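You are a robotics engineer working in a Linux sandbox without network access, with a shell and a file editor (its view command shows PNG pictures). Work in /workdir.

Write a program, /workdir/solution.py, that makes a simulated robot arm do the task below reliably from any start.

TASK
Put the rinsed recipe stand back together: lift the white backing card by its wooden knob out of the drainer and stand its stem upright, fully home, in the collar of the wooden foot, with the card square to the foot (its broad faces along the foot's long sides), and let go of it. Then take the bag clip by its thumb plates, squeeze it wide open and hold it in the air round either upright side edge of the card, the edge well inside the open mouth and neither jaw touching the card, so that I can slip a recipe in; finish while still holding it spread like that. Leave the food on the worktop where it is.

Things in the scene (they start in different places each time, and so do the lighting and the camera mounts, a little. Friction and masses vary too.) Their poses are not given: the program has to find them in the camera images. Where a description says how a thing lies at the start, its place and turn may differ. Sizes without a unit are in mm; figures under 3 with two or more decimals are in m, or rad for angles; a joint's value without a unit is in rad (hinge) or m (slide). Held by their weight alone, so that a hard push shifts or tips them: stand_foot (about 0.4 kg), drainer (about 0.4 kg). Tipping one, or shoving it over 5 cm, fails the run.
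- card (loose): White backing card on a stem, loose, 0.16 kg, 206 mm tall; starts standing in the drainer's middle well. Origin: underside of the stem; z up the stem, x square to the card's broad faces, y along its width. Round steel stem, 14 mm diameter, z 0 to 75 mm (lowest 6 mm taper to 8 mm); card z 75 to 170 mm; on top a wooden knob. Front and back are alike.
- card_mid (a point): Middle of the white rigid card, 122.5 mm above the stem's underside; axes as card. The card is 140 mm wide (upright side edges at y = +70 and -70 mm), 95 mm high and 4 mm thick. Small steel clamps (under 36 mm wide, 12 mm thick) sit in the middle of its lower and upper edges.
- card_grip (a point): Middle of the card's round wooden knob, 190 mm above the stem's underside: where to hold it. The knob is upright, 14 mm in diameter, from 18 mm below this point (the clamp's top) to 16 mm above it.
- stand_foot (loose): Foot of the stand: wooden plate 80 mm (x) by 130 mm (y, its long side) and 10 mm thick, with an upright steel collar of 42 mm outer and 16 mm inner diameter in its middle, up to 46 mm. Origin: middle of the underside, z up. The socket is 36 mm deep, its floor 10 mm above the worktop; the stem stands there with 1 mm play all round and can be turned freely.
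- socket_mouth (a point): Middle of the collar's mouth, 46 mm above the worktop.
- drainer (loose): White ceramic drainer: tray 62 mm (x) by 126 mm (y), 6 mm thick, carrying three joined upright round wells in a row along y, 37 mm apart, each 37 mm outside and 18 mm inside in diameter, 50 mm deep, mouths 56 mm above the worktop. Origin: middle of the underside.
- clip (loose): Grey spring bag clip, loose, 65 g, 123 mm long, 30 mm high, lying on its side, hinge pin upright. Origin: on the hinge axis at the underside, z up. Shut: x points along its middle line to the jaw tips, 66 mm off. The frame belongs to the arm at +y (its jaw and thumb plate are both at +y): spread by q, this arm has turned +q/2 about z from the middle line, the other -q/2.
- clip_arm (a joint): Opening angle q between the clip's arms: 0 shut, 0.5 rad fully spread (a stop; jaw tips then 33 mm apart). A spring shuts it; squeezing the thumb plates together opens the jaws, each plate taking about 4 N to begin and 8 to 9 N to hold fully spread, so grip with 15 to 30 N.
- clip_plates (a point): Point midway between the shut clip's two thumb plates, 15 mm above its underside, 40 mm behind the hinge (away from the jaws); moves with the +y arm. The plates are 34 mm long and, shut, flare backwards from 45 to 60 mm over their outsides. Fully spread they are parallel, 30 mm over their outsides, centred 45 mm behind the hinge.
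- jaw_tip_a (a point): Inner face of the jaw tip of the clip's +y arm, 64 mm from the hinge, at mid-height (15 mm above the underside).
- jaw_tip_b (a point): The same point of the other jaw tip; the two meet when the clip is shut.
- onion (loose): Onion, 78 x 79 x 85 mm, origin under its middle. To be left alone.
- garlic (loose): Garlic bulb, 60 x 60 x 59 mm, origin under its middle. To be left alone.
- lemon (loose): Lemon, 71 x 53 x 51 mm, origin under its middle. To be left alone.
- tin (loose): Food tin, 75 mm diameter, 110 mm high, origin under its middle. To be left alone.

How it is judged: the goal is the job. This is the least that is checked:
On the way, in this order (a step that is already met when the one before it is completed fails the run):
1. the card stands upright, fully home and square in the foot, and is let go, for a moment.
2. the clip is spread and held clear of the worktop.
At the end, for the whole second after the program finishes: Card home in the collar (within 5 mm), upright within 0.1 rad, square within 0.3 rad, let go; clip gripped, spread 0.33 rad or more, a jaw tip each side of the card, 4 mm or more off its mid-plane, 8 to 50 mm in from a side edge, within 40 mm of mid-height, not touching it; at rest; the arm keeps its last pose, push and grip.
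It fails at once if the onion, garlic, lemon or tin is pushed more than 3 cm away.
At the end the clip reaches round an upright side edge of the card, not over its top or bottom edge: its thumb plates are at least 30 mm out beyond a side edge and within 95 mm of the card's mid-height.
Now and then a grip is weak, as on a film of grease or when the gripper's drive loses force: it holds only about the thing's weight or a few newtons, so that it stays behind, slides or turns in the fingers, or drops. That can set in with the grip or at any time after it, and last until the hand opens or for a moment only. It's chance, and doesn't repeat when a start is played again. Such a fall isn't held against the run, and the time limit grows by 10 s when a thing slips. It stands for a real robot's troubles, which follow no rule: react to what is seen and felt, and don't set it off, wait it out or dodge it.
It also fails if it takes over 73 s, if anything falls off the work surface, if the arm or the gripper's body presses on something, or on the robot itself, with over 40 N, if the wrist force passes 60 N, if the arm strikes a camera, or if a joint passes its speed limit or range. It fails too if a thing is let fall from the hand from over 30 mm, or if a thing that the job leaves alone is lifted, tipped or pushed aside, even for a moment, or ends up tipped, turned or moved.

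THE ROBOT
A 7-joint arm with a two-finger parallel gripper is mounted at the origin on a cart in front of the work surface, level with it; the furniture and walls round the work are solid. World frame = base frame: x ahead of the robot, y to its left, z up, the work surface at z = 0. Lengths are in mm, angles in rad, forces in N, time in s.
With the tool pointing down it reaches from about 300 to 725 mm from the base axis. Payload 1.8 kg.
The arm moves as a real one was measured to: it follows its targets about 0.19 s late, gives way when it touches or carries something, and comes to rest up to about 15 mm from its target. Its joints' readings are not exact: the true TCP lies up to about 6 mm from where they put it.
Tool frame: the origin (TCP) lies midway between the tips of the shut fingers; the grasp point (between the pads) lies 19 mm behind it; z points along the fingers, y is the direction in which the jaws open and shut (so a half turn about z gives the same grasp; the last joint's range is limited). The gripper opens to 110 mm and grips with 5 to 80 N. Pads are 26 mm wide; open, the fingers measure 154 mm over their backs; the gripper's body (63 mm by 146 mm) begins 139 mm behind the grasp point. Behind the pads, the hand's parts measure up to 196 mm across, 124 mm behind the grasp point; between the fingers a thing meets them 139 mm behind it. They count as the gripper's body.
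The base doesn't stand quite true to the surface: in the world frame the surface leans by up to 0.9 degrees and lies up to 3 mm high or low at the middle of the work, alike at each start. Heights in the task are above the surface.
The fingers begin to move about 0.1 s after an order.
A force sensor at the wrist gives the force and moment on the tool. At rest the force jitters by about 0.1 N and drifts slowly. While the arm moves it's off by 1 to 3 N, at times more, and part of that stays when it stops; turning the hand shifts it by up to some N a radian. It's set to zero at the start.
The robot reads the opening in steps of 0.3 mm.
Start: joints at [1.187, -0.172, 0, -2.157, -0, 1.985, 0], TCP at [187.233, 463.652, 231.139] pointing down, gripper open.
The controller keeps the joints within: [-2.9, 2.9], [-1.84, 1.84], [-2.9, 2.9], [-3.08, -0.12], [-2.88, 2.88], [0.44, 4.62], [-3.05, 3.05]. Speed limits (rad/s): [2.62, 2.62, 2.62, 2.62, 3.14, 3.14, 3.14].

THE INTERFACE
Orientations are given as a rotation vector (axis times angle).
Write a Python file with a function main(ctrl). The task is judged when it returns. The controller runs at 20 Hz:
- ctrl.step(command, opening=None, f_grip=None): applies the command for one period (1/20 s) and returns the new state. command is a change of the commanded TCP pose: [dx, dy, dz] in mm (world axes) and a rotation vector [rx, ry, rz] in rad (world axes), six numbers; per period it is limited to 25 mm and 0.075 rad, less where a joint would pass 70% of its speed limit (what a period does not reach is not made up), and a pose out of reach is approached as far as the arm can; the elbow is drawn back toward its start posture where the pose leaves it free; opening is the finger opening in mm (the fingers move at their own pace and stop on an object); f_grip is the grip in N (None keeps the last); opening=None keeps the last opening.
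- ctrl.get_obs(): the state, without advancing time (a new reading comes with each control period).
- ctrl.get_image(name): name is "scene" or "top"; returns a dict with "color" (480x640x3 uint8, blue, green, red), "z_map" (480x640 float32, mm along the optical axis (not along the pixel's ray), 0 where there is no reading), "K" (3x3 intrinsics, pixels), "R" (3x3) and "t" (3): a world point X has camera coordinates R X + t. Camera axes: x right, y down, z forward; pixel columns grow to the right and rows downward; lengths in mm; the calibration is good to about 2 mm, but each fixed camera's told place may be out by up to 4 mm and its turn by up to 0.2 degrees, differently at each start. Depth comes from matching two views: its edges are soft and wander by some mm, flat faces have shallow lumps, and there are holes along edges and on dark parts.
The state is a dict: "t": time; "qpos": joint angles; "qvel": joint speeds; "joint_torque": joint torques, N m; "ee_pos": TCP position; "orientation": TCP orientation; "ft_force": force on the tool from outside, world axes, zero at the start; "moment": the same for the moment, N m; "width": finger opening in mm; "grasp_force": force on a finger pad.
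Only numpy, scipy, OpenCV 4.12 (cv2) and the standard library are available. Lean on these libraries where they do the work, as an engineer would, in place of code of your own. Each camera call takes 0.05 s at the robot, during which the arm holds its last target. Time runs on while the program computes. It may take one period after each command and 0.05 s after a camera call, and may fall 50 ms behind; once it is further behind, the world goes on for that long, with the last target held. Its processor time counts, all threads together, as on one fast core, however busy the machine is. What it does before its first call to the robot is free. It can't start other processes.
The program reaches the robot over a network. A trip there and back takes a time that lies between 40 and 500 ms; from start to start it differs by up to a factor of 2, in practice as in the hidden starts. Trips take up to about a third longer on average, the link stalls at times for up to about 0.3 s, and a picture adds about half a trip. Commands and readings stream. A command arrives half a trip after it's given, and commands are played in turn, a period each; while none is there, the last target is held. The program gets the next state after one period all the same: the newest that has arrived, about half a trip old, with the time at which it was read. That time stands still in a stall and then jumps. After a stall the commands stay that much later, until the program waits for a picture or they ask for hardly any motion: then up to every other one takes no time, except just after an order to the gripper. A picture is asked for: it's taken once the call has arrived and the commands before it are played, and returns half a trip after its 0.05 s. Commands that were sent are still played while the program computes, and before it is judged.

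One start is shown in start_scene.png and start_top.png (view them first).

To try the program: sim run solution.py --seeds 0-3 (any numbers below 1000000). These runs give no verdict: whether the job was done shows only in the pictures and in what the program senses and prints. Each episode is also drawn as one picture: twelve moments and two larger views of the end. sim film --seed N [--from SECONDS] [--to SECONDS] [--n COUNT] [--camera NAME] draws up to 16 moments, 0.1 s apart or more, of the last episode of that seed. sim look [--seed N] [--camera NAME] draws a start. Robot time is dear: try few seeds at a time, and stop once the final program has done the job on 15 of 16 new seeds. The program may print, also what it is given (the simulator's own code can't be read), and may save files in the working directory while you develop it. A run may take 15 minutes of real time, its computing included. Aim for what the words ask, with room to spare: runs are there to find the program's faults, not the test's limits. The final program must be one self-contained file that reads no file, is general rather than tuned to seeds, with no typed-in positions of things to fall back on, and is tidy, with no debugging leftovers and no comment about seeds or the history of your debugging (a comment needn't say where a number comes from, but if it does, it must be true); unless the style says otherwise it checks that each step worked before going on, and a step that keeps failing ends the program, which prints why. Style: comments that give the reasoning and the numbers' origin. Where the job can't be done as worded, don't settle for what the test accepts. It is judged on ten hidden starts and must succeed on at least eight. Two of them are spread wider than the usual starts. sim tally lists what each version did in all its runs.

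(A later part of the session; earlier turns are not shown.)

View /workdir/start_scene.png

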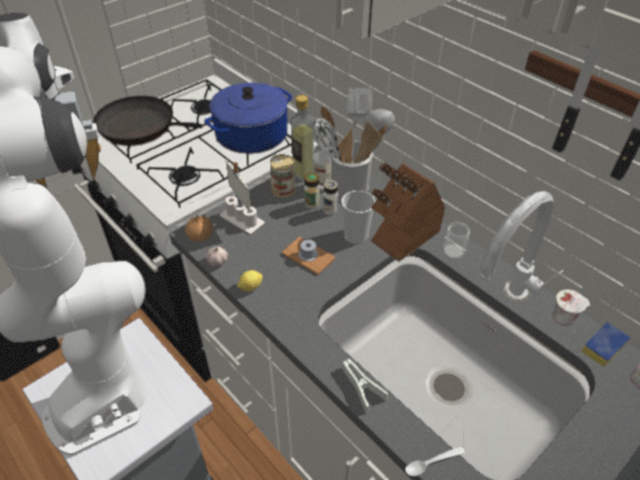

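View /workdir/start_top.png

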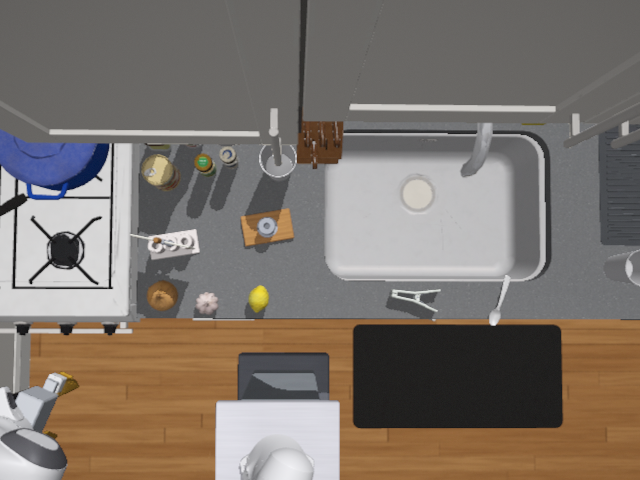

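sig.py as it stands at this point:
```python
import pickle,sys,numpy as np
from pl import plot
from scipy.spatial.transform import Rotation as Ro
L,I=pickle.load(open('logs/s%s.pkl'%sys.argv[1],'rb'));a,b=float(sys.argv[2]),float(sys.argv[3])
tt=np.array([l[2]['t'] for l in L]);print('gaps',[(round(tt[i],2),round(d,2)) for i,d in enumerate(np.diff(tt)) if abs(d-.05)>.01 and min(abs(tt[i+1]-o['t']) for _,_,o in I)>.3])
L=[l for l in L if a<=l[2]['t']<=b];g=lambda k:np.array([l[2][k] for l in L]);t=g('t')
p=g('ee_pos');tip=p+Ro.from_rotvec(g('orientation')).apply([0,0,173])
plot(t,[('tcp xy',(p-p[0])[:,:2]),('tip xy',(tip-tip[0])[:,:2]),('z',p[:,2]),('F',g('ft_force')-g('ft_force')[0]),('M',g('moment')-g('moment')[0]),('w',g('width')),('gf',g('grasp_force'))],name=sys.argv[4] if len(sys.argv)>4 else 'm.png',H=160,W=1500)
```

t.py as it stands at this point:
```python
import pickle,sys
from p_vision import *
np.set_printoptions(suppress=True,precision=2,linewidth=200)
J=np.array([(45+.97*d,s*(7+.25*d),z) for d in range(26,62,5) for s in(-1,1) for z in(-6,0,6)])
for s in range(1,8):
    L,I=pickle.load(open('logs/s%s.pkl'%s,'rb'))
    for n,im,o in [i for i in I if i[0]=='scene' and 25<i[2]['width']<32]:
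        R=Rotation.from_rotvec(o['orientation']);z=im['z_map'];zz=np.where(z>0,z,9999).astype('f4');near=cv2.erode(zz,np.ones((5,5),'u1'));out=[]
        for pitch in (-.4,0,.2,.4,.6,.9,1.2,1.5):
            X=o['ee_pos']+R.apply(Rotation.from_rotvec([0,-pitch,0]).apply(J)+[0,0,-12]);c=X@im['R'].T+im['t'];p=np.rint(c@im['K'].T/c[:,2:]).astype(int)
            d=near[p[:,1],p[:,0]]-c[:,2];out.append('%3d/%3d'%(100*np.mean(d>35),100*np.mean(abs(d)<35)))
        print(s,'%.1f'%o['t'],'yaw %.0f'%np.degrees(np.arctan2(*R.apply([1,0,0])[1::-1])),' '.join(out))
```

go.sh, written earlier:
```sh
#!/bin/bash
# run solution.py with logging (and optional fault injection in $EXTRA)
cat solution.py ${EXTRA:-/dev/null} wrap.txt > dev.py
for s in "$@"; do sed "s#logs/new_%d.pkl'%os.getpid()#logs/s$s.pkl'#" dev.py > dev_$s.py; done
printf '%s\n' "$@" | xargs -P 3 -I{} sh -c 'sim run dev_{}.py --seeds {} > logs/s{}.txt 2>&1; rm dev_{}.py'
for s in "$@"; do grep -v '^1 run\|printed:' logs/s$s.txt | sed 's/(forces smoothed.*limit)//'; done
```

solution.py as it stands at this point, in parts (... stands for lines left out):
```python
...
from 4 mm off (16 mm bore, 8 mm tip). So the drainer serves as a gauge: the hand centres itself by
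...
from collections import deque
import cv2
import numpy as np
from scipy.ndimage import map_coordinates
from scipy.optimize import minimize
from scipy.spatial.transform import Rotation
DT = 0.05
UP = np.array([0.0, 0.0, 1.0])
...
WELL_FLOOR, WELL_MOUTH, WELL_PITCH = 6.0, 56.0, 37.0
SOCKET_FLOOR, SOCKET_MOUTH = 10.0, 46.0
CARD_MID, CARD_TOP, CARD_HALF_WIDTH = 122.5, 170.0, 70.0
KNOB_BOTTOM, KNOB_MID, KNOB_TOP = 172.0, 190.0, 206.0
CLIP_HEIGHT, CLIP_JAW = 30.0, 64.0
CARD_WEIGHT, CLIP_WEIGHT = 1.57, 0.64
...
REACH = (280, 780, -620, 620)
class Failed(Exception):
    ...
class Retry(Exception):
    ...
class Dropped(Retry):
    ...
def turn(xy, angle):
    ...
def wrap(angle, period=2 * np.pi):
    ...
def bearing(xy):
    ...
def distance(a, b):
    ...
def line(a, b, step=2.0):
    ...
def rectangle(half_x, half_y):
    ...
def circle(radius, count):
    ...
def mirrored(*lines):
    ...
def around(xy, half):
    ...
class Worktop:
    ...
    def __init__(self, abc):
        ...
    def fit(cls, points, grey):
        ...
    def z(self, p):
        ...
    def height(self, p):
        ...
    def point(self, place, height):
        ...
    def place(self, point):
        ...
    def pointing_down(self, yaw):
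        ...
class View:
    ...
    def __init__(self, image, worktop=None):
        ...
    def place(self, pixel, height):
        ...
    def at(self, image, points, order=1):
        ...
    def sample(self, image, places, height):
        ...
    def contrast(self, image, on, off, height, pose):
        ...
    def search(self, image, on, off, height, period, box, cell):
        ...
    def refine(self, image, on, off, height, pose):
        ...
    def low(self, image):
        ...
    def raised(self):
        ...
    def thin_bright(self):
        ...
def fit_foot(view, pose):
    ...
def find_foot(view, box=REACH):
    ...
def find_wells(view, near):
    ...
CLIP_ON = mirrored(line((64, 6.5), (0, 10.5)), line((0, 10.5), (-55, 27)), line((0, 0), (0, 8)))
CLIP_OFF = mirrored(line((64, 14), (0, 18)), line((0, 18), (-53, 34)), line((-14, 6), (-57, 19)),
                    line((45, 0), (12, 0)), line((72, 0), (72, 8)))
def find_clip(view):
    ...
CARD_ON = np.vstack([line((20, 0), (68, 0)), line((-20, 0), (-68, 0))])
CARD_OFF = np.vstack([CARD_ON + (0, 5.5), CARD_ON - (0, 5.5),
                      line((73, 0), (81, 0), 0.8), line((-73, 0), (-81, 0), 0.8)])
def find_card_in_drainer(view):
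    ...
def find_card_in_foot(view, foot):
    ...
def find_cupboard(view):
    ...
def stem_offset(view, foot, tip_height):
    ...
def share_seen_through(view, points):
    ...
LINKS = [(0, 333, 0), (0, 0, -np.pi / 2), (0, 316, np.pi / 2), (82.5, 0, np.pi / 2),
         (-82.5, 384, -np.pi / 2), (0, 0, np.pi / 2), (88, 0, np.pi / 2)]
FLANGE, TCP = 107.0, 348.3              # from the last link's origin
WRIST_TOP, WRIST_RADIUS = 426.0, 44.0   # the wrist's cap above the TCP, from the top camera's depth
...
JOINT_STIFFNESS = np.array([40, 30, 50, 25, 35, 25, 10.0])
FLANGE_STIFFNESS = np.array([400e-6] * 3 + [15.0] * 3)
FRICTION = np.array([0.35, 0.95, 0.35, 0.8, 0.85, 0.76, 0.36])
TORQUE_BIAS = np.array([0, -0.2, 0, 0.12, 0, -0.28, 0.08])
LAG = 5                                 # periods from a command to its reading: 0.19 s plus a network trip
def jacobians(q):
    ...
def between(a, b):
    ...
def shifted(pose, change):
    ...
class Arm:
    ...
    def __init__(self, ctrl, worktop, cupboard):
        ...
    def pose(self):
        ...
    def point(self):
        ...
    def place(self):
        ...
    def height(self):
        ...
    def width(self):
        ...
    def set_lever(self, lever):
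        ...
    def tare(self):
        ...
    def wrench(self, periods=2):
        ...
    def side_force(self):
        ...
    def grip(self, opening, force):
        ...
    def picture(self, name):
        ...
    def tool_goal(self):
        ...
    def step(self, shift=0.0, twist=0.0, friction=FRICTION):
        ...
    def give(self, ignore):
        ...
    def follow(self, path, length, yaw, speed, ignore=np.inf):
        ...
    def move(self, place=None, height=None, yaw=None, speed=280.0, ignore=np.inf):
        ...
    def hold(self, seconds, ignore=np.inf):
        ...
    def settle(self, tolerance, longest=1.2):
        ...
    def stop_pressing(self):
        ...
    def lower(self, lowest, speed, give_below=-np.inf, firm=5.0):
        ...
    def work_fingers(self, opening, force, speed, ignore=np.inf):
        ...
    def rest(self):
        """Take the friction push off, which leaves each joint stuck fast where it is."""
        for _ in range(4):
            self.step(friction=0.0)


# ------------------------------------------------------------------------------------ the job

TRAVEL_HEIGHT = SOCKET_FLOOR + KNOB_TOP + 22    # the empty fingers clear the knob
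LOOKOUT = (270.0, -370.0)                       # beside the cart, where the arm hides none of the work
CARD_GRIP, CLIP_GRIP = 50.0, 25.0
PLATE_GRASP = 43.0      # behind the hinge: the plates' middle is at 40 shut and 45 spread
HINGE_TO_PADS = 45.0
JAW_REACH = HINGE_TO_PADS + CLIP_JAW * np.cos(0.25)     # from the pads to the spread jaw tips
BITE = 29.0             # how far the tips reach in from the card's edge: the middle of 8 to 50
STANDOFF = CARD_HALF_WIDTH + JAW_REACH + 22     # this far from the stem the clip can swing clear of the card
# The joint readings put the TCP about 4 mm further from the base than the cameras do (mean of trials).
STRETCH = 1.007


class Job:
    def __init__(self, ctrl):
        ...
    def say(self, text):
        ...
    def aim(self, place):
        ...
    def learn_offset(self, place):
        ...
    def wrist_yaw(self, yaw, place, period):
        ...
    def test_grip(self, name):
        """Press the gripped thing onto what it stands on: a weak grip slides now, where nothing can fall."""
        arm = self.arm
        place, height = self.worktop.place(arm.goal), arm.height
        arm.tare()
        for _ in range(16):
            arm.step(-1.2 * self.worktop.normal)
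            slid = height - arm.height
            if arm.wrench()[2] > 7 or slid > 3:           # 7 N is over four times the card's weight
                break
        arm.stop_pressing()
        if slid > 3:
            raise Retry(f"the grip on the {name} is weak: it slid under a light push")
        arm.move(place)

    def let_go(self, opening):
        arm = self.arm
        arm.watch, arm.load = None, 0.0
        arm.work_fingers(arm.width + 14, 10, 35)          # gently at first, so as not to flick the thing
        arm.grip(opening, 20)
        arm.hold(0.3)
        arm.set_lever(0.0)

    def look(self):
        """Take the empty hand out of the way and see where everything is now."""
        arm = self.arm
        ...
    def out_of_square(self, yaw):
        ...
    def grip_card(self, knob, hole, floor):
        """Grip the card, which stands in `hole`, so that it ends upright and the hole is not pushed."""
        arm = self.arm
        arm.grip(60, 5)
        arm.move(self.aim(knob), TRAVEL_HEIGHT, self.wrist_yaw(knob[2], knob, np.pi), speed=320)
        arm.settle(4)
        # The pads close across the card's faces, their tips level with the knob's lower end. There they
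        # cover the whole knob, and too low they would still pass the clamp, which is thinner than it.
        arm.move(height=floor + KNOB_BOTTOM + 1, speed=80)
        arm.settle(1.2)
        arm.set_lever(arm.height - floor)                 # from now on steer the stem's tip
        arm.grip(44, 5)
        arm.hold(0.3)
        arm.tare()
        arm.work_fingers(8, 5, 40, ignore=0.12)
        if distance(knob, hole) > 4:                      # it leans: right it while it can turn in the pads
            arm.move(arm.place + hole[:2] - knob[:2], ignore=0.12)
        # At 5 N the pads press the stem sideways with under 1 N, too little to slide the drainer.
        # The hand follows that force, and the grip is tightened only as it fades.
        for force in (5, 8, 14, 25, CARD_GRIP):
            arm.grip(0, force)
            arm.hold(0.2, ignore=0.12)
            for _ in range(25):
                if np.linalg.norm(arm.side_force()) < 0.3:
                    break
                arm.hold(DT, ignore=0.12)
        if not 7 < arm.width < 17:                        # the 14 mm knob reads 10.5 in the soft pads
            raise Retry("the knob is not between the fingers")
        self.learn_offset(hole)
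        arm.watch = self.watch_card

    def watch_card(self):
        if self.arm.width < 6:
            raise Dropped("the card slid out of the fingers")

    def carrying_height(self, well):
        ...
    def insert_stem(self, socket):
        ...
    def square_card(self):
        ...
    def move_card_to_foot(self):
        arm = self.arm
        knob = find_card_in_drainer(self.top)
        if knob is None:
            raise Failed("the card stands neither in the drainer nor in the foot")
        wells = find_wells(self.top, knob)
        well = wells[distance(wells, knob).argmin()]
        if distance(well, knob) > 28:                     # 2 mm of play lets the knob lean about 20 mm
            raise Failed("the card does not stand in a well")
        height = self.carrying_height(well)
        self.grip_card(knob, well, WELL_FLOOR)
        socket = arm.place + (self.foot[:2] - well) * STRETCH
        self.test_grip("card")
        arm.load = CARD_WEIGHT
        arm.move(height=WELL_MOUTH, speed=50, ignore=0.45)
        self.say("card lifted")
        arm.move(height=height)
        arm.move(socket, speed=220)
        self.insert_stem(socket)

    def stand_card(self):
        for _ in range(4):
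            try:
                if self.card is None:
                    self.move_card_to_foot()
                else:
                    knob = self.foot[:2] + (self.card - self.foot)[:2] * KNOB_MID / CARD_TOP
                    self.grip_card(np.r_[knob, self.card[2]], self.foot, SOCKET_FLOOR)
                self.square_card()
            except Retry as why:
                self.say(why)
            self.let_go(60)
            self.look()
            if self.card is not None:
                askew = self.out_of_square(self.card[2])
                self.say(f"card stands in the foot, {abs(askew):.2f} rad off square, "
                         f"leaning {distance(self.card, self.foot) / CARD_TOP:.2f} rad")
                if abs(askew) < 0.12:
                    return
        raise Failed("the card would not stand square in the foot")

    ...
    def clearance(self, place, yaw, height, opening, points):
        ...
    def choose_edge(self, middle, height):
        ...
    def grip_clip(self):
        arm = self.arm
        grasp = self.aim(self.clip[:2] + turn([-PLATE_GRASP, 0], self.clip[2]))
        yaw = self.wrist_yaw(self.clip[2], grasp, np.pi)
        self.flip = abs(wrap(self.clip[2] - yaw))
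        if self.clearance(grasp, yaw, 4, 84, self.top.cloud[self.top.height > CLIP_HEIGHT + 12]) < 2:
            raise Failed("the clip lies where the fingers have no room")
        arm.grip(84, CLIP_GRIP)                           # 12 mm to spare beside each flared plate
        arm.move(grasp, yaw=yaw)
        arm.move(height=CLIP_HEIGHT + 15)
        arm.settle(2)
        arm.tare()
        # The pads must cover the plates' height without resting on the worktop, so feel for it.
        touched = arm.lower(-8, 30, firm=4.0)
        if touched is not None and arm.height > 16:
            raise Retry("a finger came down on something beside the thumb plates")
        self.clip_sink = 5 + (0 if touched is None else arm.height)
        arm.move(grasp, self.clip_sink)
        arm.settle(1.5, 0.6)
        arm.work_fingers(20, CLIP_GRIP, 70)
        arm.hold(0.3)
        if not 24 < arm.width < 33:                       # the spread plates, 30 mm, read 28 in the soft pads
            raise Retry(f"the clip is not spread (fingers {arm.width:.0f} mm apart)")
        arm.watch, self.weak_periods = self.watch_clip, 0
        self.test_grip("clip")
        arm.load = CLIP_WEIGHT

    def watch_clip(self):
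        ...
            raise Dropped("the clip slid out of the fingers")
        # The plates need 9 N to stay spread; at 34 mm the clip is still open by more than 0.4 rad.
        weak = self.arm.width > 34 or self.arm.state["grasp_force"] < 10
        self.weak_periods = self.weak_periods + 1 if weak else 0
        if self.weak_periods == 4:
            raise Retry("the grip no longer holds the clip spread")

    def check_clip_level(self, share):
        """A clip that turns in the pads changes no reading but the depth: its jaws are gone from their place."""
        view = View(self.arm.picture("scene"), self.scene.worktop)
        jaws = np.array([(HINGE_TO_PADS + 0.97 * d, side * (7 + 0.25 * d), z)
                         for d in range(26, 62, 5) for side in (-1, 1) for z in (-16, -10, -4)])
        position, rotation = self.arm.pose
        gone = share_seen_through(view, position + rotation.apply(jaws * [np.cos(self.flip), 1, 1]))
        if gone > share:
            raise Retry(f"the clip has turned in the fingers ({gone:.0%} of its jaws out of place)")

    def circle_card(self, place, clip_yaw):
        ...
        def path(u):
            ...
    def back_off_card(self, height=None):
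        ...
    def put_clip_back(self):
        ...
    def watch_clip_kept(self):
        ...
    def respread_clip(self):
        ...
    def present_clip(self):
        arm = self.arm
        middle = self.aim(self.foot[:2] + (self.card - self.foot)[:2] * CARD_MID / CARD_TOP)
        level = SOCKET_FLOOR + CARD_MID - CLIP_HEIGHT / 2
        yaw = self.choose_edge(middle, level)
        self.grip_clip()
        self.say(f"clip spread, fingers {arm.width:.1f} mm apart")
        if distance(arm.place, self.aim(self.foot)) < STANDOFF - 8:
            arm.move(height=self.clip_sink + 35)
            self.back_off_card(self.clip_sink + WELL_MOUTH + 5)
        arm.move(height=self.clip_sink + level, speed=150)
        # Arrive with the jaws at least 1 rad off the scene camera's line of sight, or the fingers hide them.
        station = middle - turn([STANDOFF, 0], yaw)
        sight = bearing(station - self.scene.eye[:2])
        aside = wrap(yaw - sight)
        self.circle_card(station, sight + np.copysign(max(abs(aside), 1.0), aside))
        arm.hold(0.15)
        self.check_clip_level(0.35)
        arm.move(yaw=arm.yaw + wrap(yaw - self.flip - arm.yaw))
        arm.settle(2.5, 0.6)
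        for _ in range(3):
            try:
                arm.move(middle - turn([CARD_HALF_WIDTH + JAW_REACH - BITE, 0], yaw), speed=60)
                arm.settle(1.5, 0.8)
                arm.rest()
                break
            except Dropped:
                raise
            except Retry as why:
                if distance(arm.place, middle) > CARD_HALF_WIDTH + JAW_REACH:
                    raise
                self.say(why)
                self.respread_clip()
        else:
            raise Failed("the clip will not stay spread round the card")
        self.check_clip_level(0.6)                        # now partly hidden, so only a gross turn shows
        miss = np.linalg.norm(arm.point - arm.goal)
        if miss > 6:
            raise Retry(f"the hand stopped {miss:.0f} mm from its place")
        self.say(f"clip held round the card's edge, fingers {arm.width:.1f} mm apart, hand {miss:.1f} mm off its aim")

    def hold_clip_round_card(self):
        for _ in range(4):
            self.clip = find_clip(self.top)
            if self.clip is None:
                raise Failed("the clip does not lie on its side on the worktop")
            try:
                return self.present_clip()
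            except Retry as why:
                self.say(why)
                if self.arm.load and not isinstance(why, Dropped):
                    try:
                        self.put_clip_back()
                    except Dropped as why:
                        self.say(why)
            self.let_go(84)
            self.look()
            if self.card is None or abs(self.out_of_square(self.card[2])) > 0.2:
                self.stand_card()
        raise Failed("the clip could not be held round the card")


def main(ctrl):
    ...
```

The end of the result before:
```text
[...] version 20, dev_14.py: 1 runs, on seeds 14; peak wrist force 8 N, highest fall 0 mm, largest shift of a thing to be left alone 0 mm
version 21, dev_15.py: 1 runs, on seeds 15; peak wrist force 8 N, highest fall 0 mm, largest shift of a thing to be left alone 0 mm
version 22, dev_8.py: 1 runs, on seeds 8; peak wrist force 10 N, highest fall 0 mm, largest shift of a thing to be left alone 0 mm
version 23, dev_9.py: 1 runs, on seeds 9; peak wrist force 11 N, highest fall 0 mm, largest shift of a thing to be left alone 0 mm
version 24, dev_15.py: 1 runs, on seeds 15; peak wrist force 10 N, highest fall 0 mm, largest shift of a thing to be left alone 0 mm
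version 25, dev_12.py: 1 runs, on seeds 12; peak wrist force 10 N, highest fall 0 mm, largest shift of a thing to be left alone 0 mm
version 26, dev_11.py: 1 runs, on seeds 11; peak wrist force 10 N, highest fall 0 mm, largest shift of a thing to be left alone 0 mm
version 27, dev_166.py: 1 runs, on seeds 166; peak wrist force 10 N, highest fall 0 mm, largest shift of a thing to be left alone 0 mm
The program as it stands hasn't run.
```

```bash
cd /workdir; python3 sig.py 15 4 9 m.png; python3 sig.py 15 14 19 m2.png;cat > t.py <<'E'
import pickle,sys,glob
from solution import *
J=np.array([(45+.97*d,s*(7+.25*d),z) for d in range(26,62,5) for s in(-1,1) for z in(-4,2,8)])
for s in (8,9,10,11,12,13,14,15,147,166,177,206):
    L,I=pickle.load(open('logs/s%s.pkl'%s,'rb'))
    for n,im,o in [i for i in I if i[0]=='scene' and 25<i[2]['width']<32]:
        R=Rotation.from_rotvec(o['orientation']);z=im['z_map'];out=[]
        for fill,k in((9999,5),(0,5),(0,7)):
          zz=np.where(z>0,z,fill).astype('f4');near=cv2.erode(zz,np.ones((k,k),'u1'))
          for pitch in (0,-.3,-.5):
            X=o['ee_pos']+R.apply(Rotation.from_rotvec([0,-pitch,0]).apply(J)+[0,0,-12]);c=X@im['R'].T+im['t'];p=np.rint(c@im['K'].T/c[:,2:]).astype(int)
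            d=near[p[:,1],p[:,0]]-c[:,2];out.append('%3d'%(100*np.mean(d>35)))
          out.append('|')
        print('%3d'%s,'%.1f'%o['t'],'yaw %3.0f'%np.degrees(np.arctan2(*R.apply([1,0,0])[1::-1])),' '.join(out))
E
python3 t.py
```

View /workdir/m.png

View /workdir/m2.png

```text
gaps [(np.float64(28.65), np.float64(0.48))]
gaps [(np.float64(28.65), np.float64(0.48))]
  8 28.6 yaw 107   0  66  91 |   0   2   2 |   0   0   0 |
  8 30.9 yaw  99   0   2   0 |   0   0   0 |   0   0   0 |
  9 29.1 yaw  99   0  33  37 |   0   0  14 |   0   0   2 |
  9 31.7 yaw  99   0   6   2 |   0   0   2 |   0   0   0 |
 10 27.9 yaw 108   0  20  37 |   0   0   6 |   0   0   2 |
 10 30.4 yaw  78   0   0   6 |   0   0   0 |   0   0   0 |
 11 30.7 yaw 110  10  52  47 |   0   2   0 |   0   0   0 |
 11 33.4 yaw  74  41  47  39 |   0   0   0 |   0   0   0 |
 12 28.6 yaw 101   0  41  43 |   0   2   4 |   0   0   0 |
 12 31.1 yaw  79   0   0   0 |   0   0   0 |   0   0   0 |
 13 26.8 yaw 106   0  37  41 |   0   2   6 |   0   0   0 |
 13 29.3 yaw  82   0   0   0 |   0   0   0 |   0   0   0 |
 14 26.1 yaw 103   0  45  54 |   0   0   6 |   0   0   0 |
 14 28.0 yaw 103   0  10   4 |   0   0   0 |   0   0   0 |
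 15 39.4 yaw 112   0  72  50 |   0  12   4 |   0   0   0 |
 15 42.1 yaw  75   0  27  41 |   0   0   0 |   0   0   0 |
147 27.7 yaw  95   0  43  45 |   0   0   2 |   0   0   0 |
147 29.9 yaw  92   0   2   0 |   0   0   0 |   0   0   0 |
166 28.2 yaw 101   2  37  50 |   0  12   6 |   0   0   0 |
166 30.9 yaw  81   0   0   0 |   0   0   0 |   0   0   0 |
177 26.0 yaw  94   0  20  27 |   0   0   0 |   0   0   0 |
177 28.2 yaw  90   0   0   0 |   0   0   0 |   0   0   0 |
206 34.2 yaw 107   2  64  56 |   0   0   0 |   0   0   0 |
206 36.7 yaw  84   0   0   0 |   0   0   0 |   0   0   0 |
```

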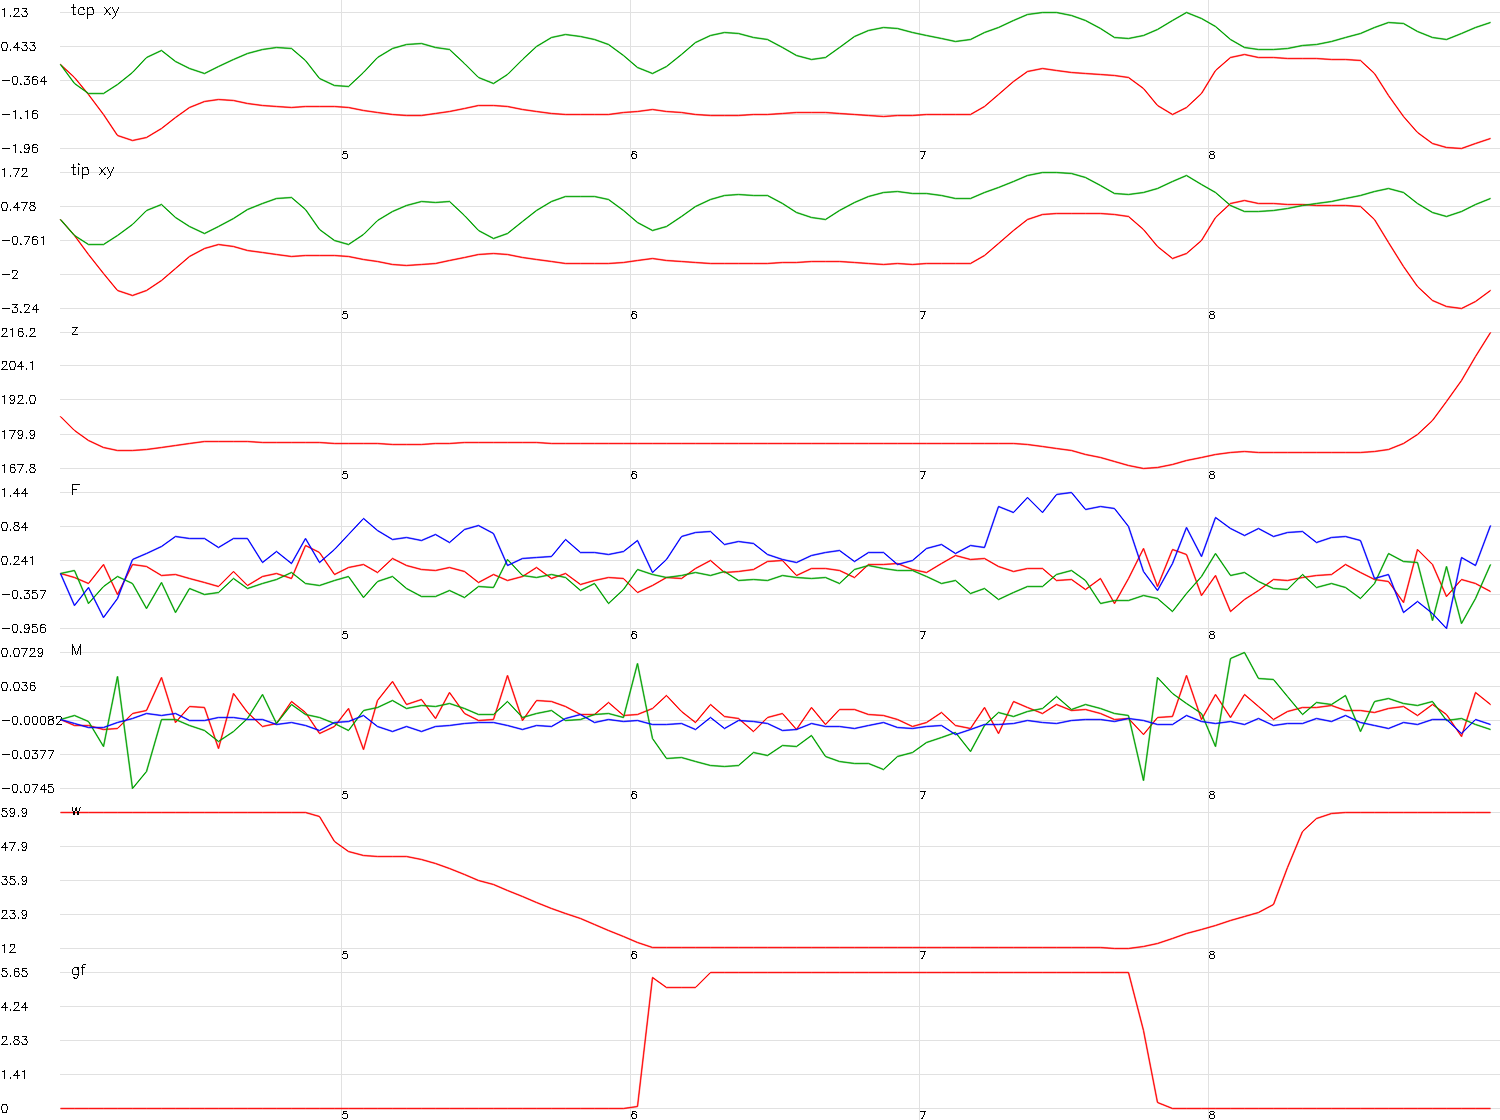

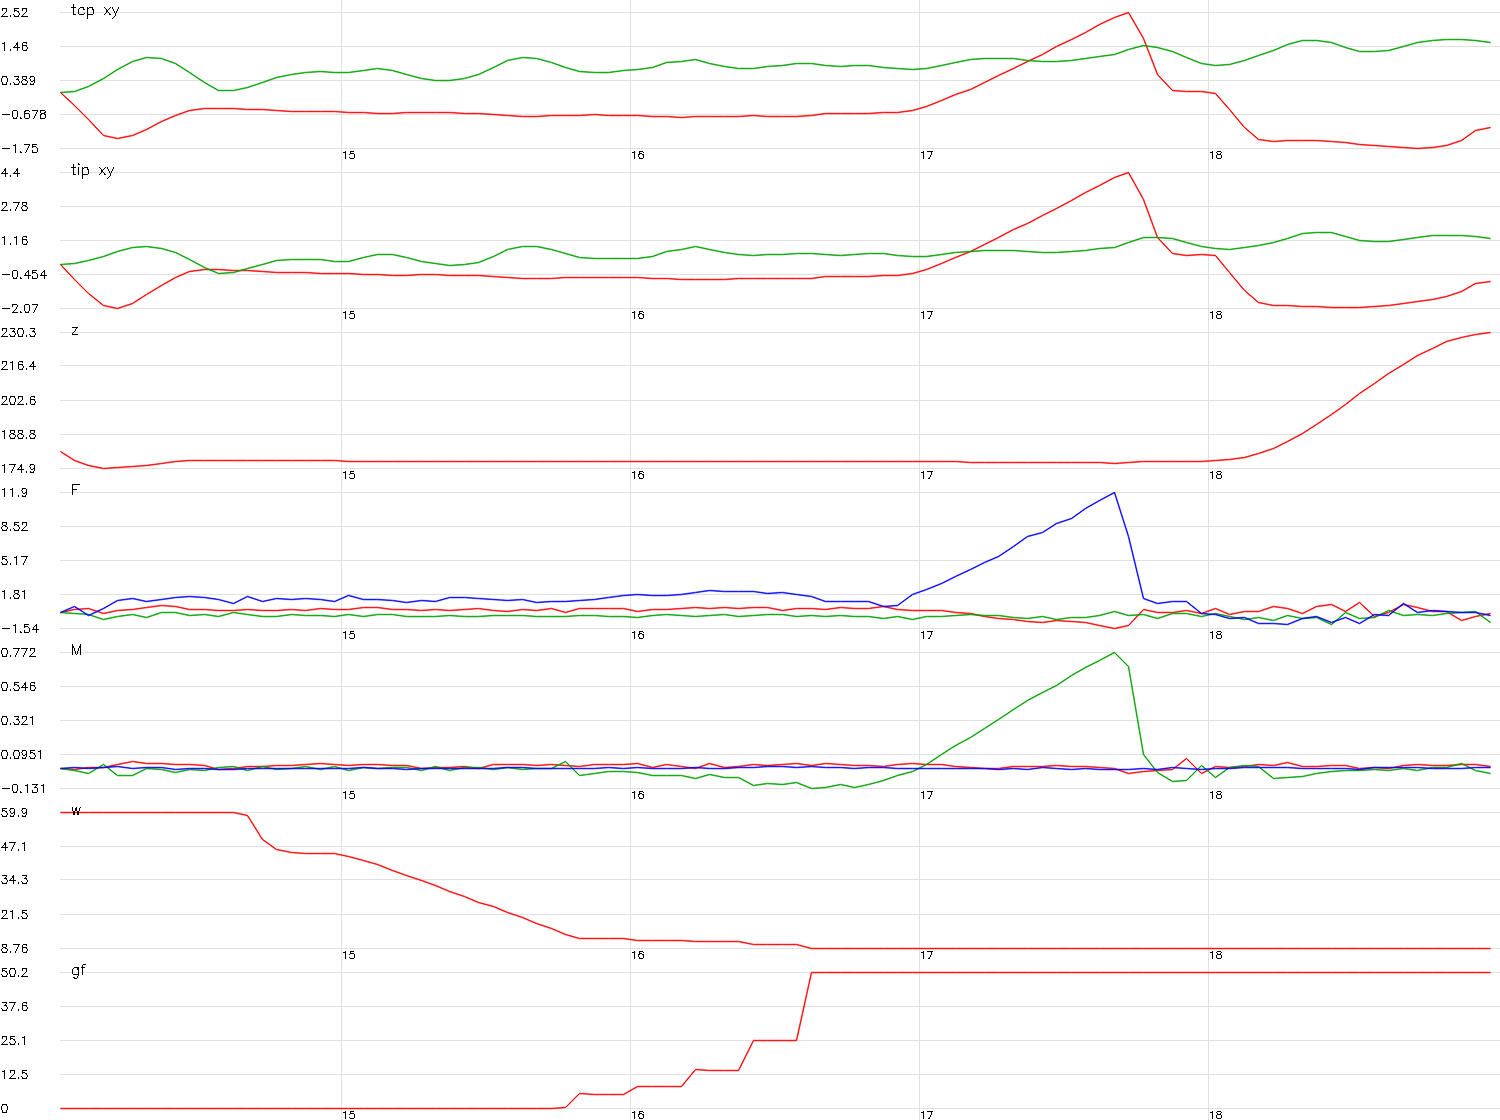

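```bash
cd /workdir; python3 - <<'E'
s=open('solution.py').read()
def rep(a,b):
    global s
    assert s.count(a)==1,(a,s.count(a));s=s.replace(a,b)
rep('''        self.check_clip_level(0.6)                        # now partly hidden, so only a gross turn shows
''','')
rep("self.check_clip_level(0.35)","self.check_clip_level()")
rep("def check_clip_level(self, share):","def check_clip_level(self):")
rep("        if gone > share:\n","        if gone > 0.25:                                   # a level clip gave 0.1 at most in trials\n")
rep("arm.wrench()[2] > 7 or slid > 3:           # 7 N is over four times the card's weight","arm.wrench()[2] > 5.5 or slid > 3:         # with the lag the push reaches about 8 N")
rep("if not 7 < arm.width < 17:                        # the 14 mm knob reads 10.5 in the soft pads","if not 5 < arm.width < 17:                        # the 14 mm knob reads about 10 in the soft pads")
rep("if self.arm.width < 6:","if self.arm.width < 4:")
rep('''        self.say("card lifted")
''','''        if arm.state["grasp_force"] < 0.3 * CARD_GRIP:    # the well is the last safe place to set it down
            arm.lower(WELL_FLOOR, 50, give_below=WELL_MOUTH)
            raise Retry("the grip on the card has lost its force")
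        self.say("card lifted")
''')
rep("arm.move(height=WELL_MOUTH, speed=50, ignore=0.45)","arm.move(height=WELL_MOUTH - 8, speed=50, ignore=0.45)")
rep('''PLATE_GRASP = 43.0      # behind the hinge: the plates' middle is at 40 shut and 45 spread
HINGE_TO_PADS = 45.0
''','''PLATES_SHUT, PLATES_SPREAD = 40.0, 45.0         # the thumb plates' middle, behind the hinge
''')
s=s.replace("PLATE_GRASP","PLATES_SHUT").replace("HINGE_TO_PADS","PLATES_SPREAD")
rep('''    def let_go(self, opening):
        arm = self.arm
        arm.watch, arm.load = None, 0.0
        arm.work_fingers(arm.width + 14, 10, 35)          # gently at first, so as not to flick the thing
        arm.grip(opening, 20)
''','''    def let_go(self, free, opening):
        """Open slowly as far as `free`, so as not to flick the thing, then on to `opening`."""
        arm = self.arm
        arm.watch, arm.load = None, 0.0
        arm.work_fingers(free, 10, 45)
        arm.grip(opening, 20)
''')
rep("self.let_go(60)","self.let_go(24, 60)");rep("self.let_go(84)","self.let_go(64, 84)")
rep('''        for _ in range(4):
            self.clip = find_clip(self.top)
            if self.clip is None:
''','''        for attempt in range(4):
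            self.clip = find_clip(self.top)
            if self.clip is None and attempt == 0:
                self.clip = self.clip_home                # not yet touched, so the first picture holds
            if self.clip is None:
''')
open('solution.py','w').write(s)
E
cat > inj.py <<'E'
import sys
base=open('dbg.txt').read().replace("_trace(Job,'carrying_height',lambda s,r,*a:r)","")
common='''
F=dict(mode=None,n=0,done=False)
class Inj:
    def __init__(s,c): s.c=c;s.last=dict(opening=110,f_grip=20);s.o=c.get_obs()
    def get_obs(s): return s.c.get_obs()
    def get_image(s,n): return s.c.get_image(n)
    def step(s,c,**k):
        s.last.update(k);k=dict(s.last);fake=None
        if F['mode']=='weak':
            if k['opening']>s.o['width']+4: F['mode']=None
            else: k['f_grip']=5
        if F['mode']=='open':
            F['n']+=1
            if F['n']<=F['len']: k['opening']=F['to']
            if F['n']<=F['len']+7: fake=F.setdefault('fake',dict(width=s.o['width'],grasp_force=s.o['grasp_force']))
        s.o=s.c.step(c,**k)
        return dict(s.o,**fake) if fake else s.o
_m0=main
def main(ctrl): _m0(Inj(ctrl))
_st=Arm.step
def _s(a,*x,**k):
    if not F['done'] and TRIG(a): F['done']=True;F.update(SET);print('        ! inject',SET,a.point)
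    _st(a,*x,**k)
Arm.step=_s
'''
T={
'clipdrop':"TRIG=lambda a:a.load==CLIP_WEIGHT and a.place[1]>-70;SET=dict(mode='open',len=6,to=80)",
'clipweak':"TRIG=lambda a:a.load==CLIP_WEIGHT and a.place[1]>-120 and a.height>100;SET=dict(mode='weak')",
'clipweakend':"""TRIG=lambda a:F.get('lv') and distance(a.place,F['lv'])>42;SET=dict(mode='weak')
_cl=Job.check_clip_level
def _c(s): _cl(s);F['lv']=s.arm.place
Job.check_clip_level=_c""",
'cardslide':"TRIG=lambda a:a.load==CARD_WEIGHT and a.height>72;SET=dict(mode='open',len=1,to=17)",
'cardturn':"""TRIG=lambda a:False
_sq=Job.square_card
def _q(s):
    if F['done']: return _sq(s)
    F['done']=True;s.arm.move(yaw=s.arm.yaw+s.out_of_square(s.arm.yaw)+.4,ignore=.4);s.arm.move(s.arm.place+[5,5])
Job.square_card=_q
_ce=Job.choose_edge
Job.choose_edge=lambda s,*a:_ce(s,*a)+np.pi""",
'droop':"""TRIG=lambda a:False
_tgl=Arm.tool_goal
def _g(a):
    p,R=_tgl(a)
    if F.get('on'):
        if a.worktop.height(a.goal)>112 and a.load: F['on']=False
        R=R*Rotation.from_rotvec([0,.5*np.clip((112-a.worktop.height(a.goal))/60,0,1),0])
    return p,R
Arm.tool_goal=_g
_gc=Job.grip_clip
def _c(s):
    if not F['done']: F['done']=True;F['on']=True
    _gc(s)
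Job.grip_clip=_c""",
}
for k,v in T.items(): open('inj_%s.txt'%k,'w').write(base+common+v+'\n')
E
python3 inj.py; for p in clipdrop:20 clipweak:21 clipweakend:22 cardslide:23 cardturn:1 droop:24; do echo "=== $p"; EXTRA=inj_${p%:*}.txt ./go.sh ${p#*:}; done
```

```text
=== clipdrop:20
seed 20: ran (30.88 s, 0.55 s of it while the program computed)
  peaks : {'wrist_N': 9.7, 'joint_speed': 0.37}
            . learn_offset (array([2.27, 1.1 ]), 'resid', array([ 0.09, -1.89]), 'at', array([576.58, 206.15]))
            . test card slid 0.4 F 7.8
      8.6 s  card lifted
            . expect [532.12 -23.35]
            . lower (None, 62.1, array([533.05, -25.62]))
            . stem [-0.58  3.02]
            . lower (9.8, 9.7, array([534.41, -24.15]))
     14.3 s  stem in the socket at try 1, its tip 9.7 mm up
            . learn_offset (array([0.9 , 1.08]), 'resid', array([ 0.04, -2.9 ]), 'at', array([526.08, -22.4 ]))
     17.8 s  card stands in the foot, 0.00 rad off square, leaning 0.01 rad
            . choose_edge 1.58
            . lower (-1.1, -0.8, array([ 414.49, -377.83]))
            . test clip slid 0.3 F 8.9
     25.4 s  clip spread, fingers 27.7 mm apart
            . gone 0.0
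     29.5 s  clip held round the card's edge, fingers 27.7 mm apart, hand 0.7 mm off its aim
seed 20 drawn, picture: /workdir/pics/film_45_20.png
=== clipweak:21
seed 21: ran (49.04 s, 0.84 s of it while the program computed)
  peaks : {'wrist_N': 9.02, 'joint_speed': 0.42}
            . learn_offset (array([-2.04,  0.72]), 'resid', array([-0.14,  1.14]), 'at', array([594.17,  26.72]))
            . test card slid 0.4 F 7.5
      8.1 s  card lifted
            . expect [561.13 274.08]
            . lower (None, 61.8, array([561.68, 273.65]))
            . stem [ 0.97 -1.38]
            . lower (8.5, 8.4, array([563.67, 274.37]))
     13.8 s  stem in the socket at try 1, its tip 8.4 mm up
            . learn_offset (array([-0.28,  0.28]), 'resid', array([0.28, 1.12]), 'at', array([559.4 , 270.33]))
     18.2 s  card stands in the foot, 0.00 rad off square, leaning 0.02 rad
            . choose_edge 1.33
            . lower (-3.0, -2.9, array([ 431.07, -213.09]))
            . test clip slid 0.2 F 7.9
     26.0 s  clip spread, fingers 28.0 mm apart
            ! inject {'mode': 'weak'} [ 459.58 -116.32  124.98]
     27.9 s  the grip no longer holds the clip spread
            . lower (None, 3.0, array([ 430.3 , -213.04]))
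            . choose_edge 1.33
            . lower (-3.0, -2.9, array([ 432.57, -214.78]))
            . test clip slid 0.2 F 7.6
     42.8 s  clip spread, fingers 28.0 mm apart
            . gone 0.0
     47.7 s  clip held round the card's edge, fingers 28.0 mm apart, hand 0.7 mm off its aim
seed 21 drawn, picture: /workdir/pics/film_46_21.png
=== clipweakend:22
seed 22: ran (29.67 s, 0.72 s of it while the program computed)
  peaks : {'wrist_N': 8.74, 'joint_speed': 0.38}
            . learn_offset (array([0.05, 1.58]), 'resid', array([ 0.17, -1.56]), 'at', array([562.01, 248.71]))
            . test card slid 0.4 F 8.1
      8.5 s  card lifted
            . expect [543.04  60.26]
            . lower (None, 61.0, array([544.51,  57.84]))
            . stem [6.7  1.72]
            . lower (9.5, 9.4, array([545.11,  59.67]))
     14.8 s  stem in the socket at try 1, its tip 9.4 mm up
            . learn_offset (array([-0.56,  1.53]), 'resid', array([ 0.23, -2.56]), 'at', array([539.05,  59.82]))
     18.5 s  card stands in the foot, 0.00 rad off square, leaning 0.01 rad
            . choose_edge 1.66
            . lower (5.0, 4.6, array([ 410.43, -355.09]))
            . test clip slid 0.3 F 8.3
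     25.9 s  clip spread, fingers 27.7 mm apart
            . gone 0.02
    Traceback (most recent call last):
      File "/workdir/dev_22.py", line 1014, in main
        try: _main(p)
             ~~~~~^^^
      File "/workdir/dev_22.py", line 992, in main
        def main(ctrl): _m0(Inj(ctrl))
                        ~~~^^^^^^^^^^^
      File "/workdir/dev_22.py", line 940, in main
        job.hold_clip_round_card()
        ~~~~~~~~~~~~~~~~~~~~~~~~^^
      File "/workdir/dev_22.py", line 921, in hold_clip_round_card
        return self.present_clip()
               ~~~~~~~~~~~~~~~~~^^
      File "/workdir/dev_22.py", line 891, in present_clip
        arm.move(yaw=arm.yaw + wrap(yaw - self.flip - arm.yaw))
        ~~~~~~~~^^^^^^^^^^^^^^^^^^^^^^^^^^^^^^^^^^^^^^^^^^^^^^^
      File "/workdir/dev_22.py", line 471, in move
        self.follow(lambda u: u * change, np.linalg.norm(change), self.yaw if yaw is None else yaw, speed, ignore)
        ~~~~~~~~~~~^^^^^^^^^^^^^^^^^^^^^^^^^^^^^^^^^^^^^^^^^^^^^^^^^^^^^^^^^^^^^^^^^^^^^^^^^^^^^^^^^^^^^^^^^^^^^^^
      File "/workdir/dev_22.py", line 465, in follow
        self.step(path(b) - path(a) + self.give(ignore), (b - a) * twist)
        ~~~~~~~~~^^^^^^^^^^^^^^^^^^^^^^^^^^^^^^^^^^^^^^^^^^^^^^^^^^^^^^^^
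      File "/workdir/dev_22.py", line 995, in _s
        if not F['done'] and TRIG(a): F['done']=True;F.update(SET);print('        ! inject',SET,a.point)
                             ~~~~^^^
      File "/workdir/dev_22.py", line 998, in <lambda>
        TRIG=lambda a:F.get('lv') and distance(a.place,F['lv'])>42;SET=dict(mode='weak')
                      ^^^^^^^^^^^^^^^^^^^^^^^^^^^^^^^^^^^^^^^^^^^^
    ValueError: The truth value of an array with more than one element is ambiguous. Use a.any() or a.all()
seed 22 drawn, picture: /workdir/pics/film_47_22.png
=== cardslide:23
seed 23: ran (32.5 s, 0.52 s of it while the program computed)
  peaks : {'wrist_N': 7.6, 'joint_speed': 0.36}
            . learn_offset (array([-2.42, -0.27]), 'resid', array([-1.04, -1.58]), 'at', array([607.37,  35.31]))
            . test card slid 0.4 F 7.8
      8.2 s  card lifted
            ! inject {'mode': 'open', 'len': 1, 'to': 17} [608.53  34.87  74.24]
            . expect [561.64 238.73]
            . lower (None, 62.2, array([562.72, 238.72]))
            . stem [-3.56 -4.52]
            . lower (17.7, 17.4, array([566.25, 239.91]))
     14.2 s  stem in the socket at try 1, its tip 17.4 mm up
            . learn_offset (array([-0.83, -0.65]), 'resid', array([-0.33, -1.37]), 'at', array([561.17, 238.9 ]))
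     18.5 s  card stands in the foot, 0.01 rad off square, leaning 0.01 rad
            . choose_edge 1.32
            . lower (1.5, 1.3, array([ 412.38, -353.6 ]))
            . test clip slid 0.3 F 7.3
     25.9 s  clip spread, fingers 28.0 mm apart
            . gone 0.0
     31.1 s  clip held round the card's edge, fingers 28.0 mm apart, hand 0.5 mm off its aim
seed 23 drawn, picture: /workdir/pics/film_48_23.png
=== cardturn:1
seed 1: ran (47.34 s, 0.84 s of it while the program computed)
  peaks : {'wrist_N': 10.73, 'joint_speed': 0.42}
            . learn_offset (array([ 4.27, -2.56]), 'resid', array([-0.5 , -1.84]), 'at', array([558.59, 220.21]))
            . test card slid 0.4 F 8.4
      8.6 s  card lifted
            . expect [599.61  33.59]
            . lower (None, 61.4, array([600.48,  31.64]))
            . stem [0.33 1.3 ]
            . lower (10.0, 10.0, array([601.57,  33.09]))
     14.3 s  stem in the socket at try 1, its tip 10.0 mm up
     20.3 s  card stands in the foot, 0.38 rad off square, leaning 0.04 rad
            . learn_offset (array([ 1.35, -4.76]), 'resid', array([ 1.07, -1.41]), 'at', array([591.74,  37.72]))
            . learn_offset (array([ 2.1 , -4.56]), 'resid', array([ 0.4 , -1.44]), 'at', array([591.74,  37.72]))
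     30.9 s  card stands in the foot, 0.00 rad off square, leaning 0.06 rad
            . choose_edge 1.84
            . lower (2.8, 3.1, array([ 414.53, -277.86]))
            . test clip slid 0.3 F 9.6
     38.6 s  clip spread, fingers 27.7 mm apart
            . gone 0.06
     46.0 s  clip held round the card's edge, fingers 27.7 mm apart, hand 2.2 mm off its aim
seed 1 drawn, picture: /workdir/pics/film_49_1.png
=== droop:24
seed 24: ran (49.42 s, 0.97 s of it while the program computed)
  peaks : {'wrist_N': 15.27, 'joint_speed': 0.64}
            . learn_offset (array([ 2.3 , -2.32]), 'resid', array([ 0.17, -0.8 ]), 'at', array([520.91, 211.75]))
            . test card slid 0.4 F 8.8
      8.6 s  card lifted
            . expect [552.9    5.88]
            . lower (None, 60.4, array([553.35,   3.03]))
            . stem [-3.38  2.29]
            . lower (9.4, 9.4, array([554.24,   5.08]))
     14.7 s  stem in the socket at try 1, its tip 9.4 mm up
            . learn_offset (array([ 3.29, -2.31]), 'resid', array([ 0.01, -1.32]), 'at', array([546.6 ,   8.94]))
     18.6 s  card stands in the foot, 0.00 rad off square, leaning 0.01 rad
            . choose_edge 1.57
            . lower (9.9, 9.5, array([ 420.45, -164.66]))
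            . test clip slid 0.3 F 9.2
     26.2 s  clip spread, fingers 27.7 mm apart
            . gone 0.73
     28.3 s  the clip has turned in the fingers (73% of its jaws out of place)
            . lower (None, 19.0, array([ 422.2 , -167.37]))
            . choose_edge 1.59
            . lower (6.5, 6.7, array([ 417.4, -162.9]))
            . test clip slid 0.3 F 9.3
     43.3 s  clip spread, fingers 27.7 mm apart
            . gone 0.04
     48.0 s  clip held round the card's edge, fingers 27.7 mm apart, hand 1.9 mm off its aim
seed 24 drawn, picture: /workdir/pics/film_50_24.png
```

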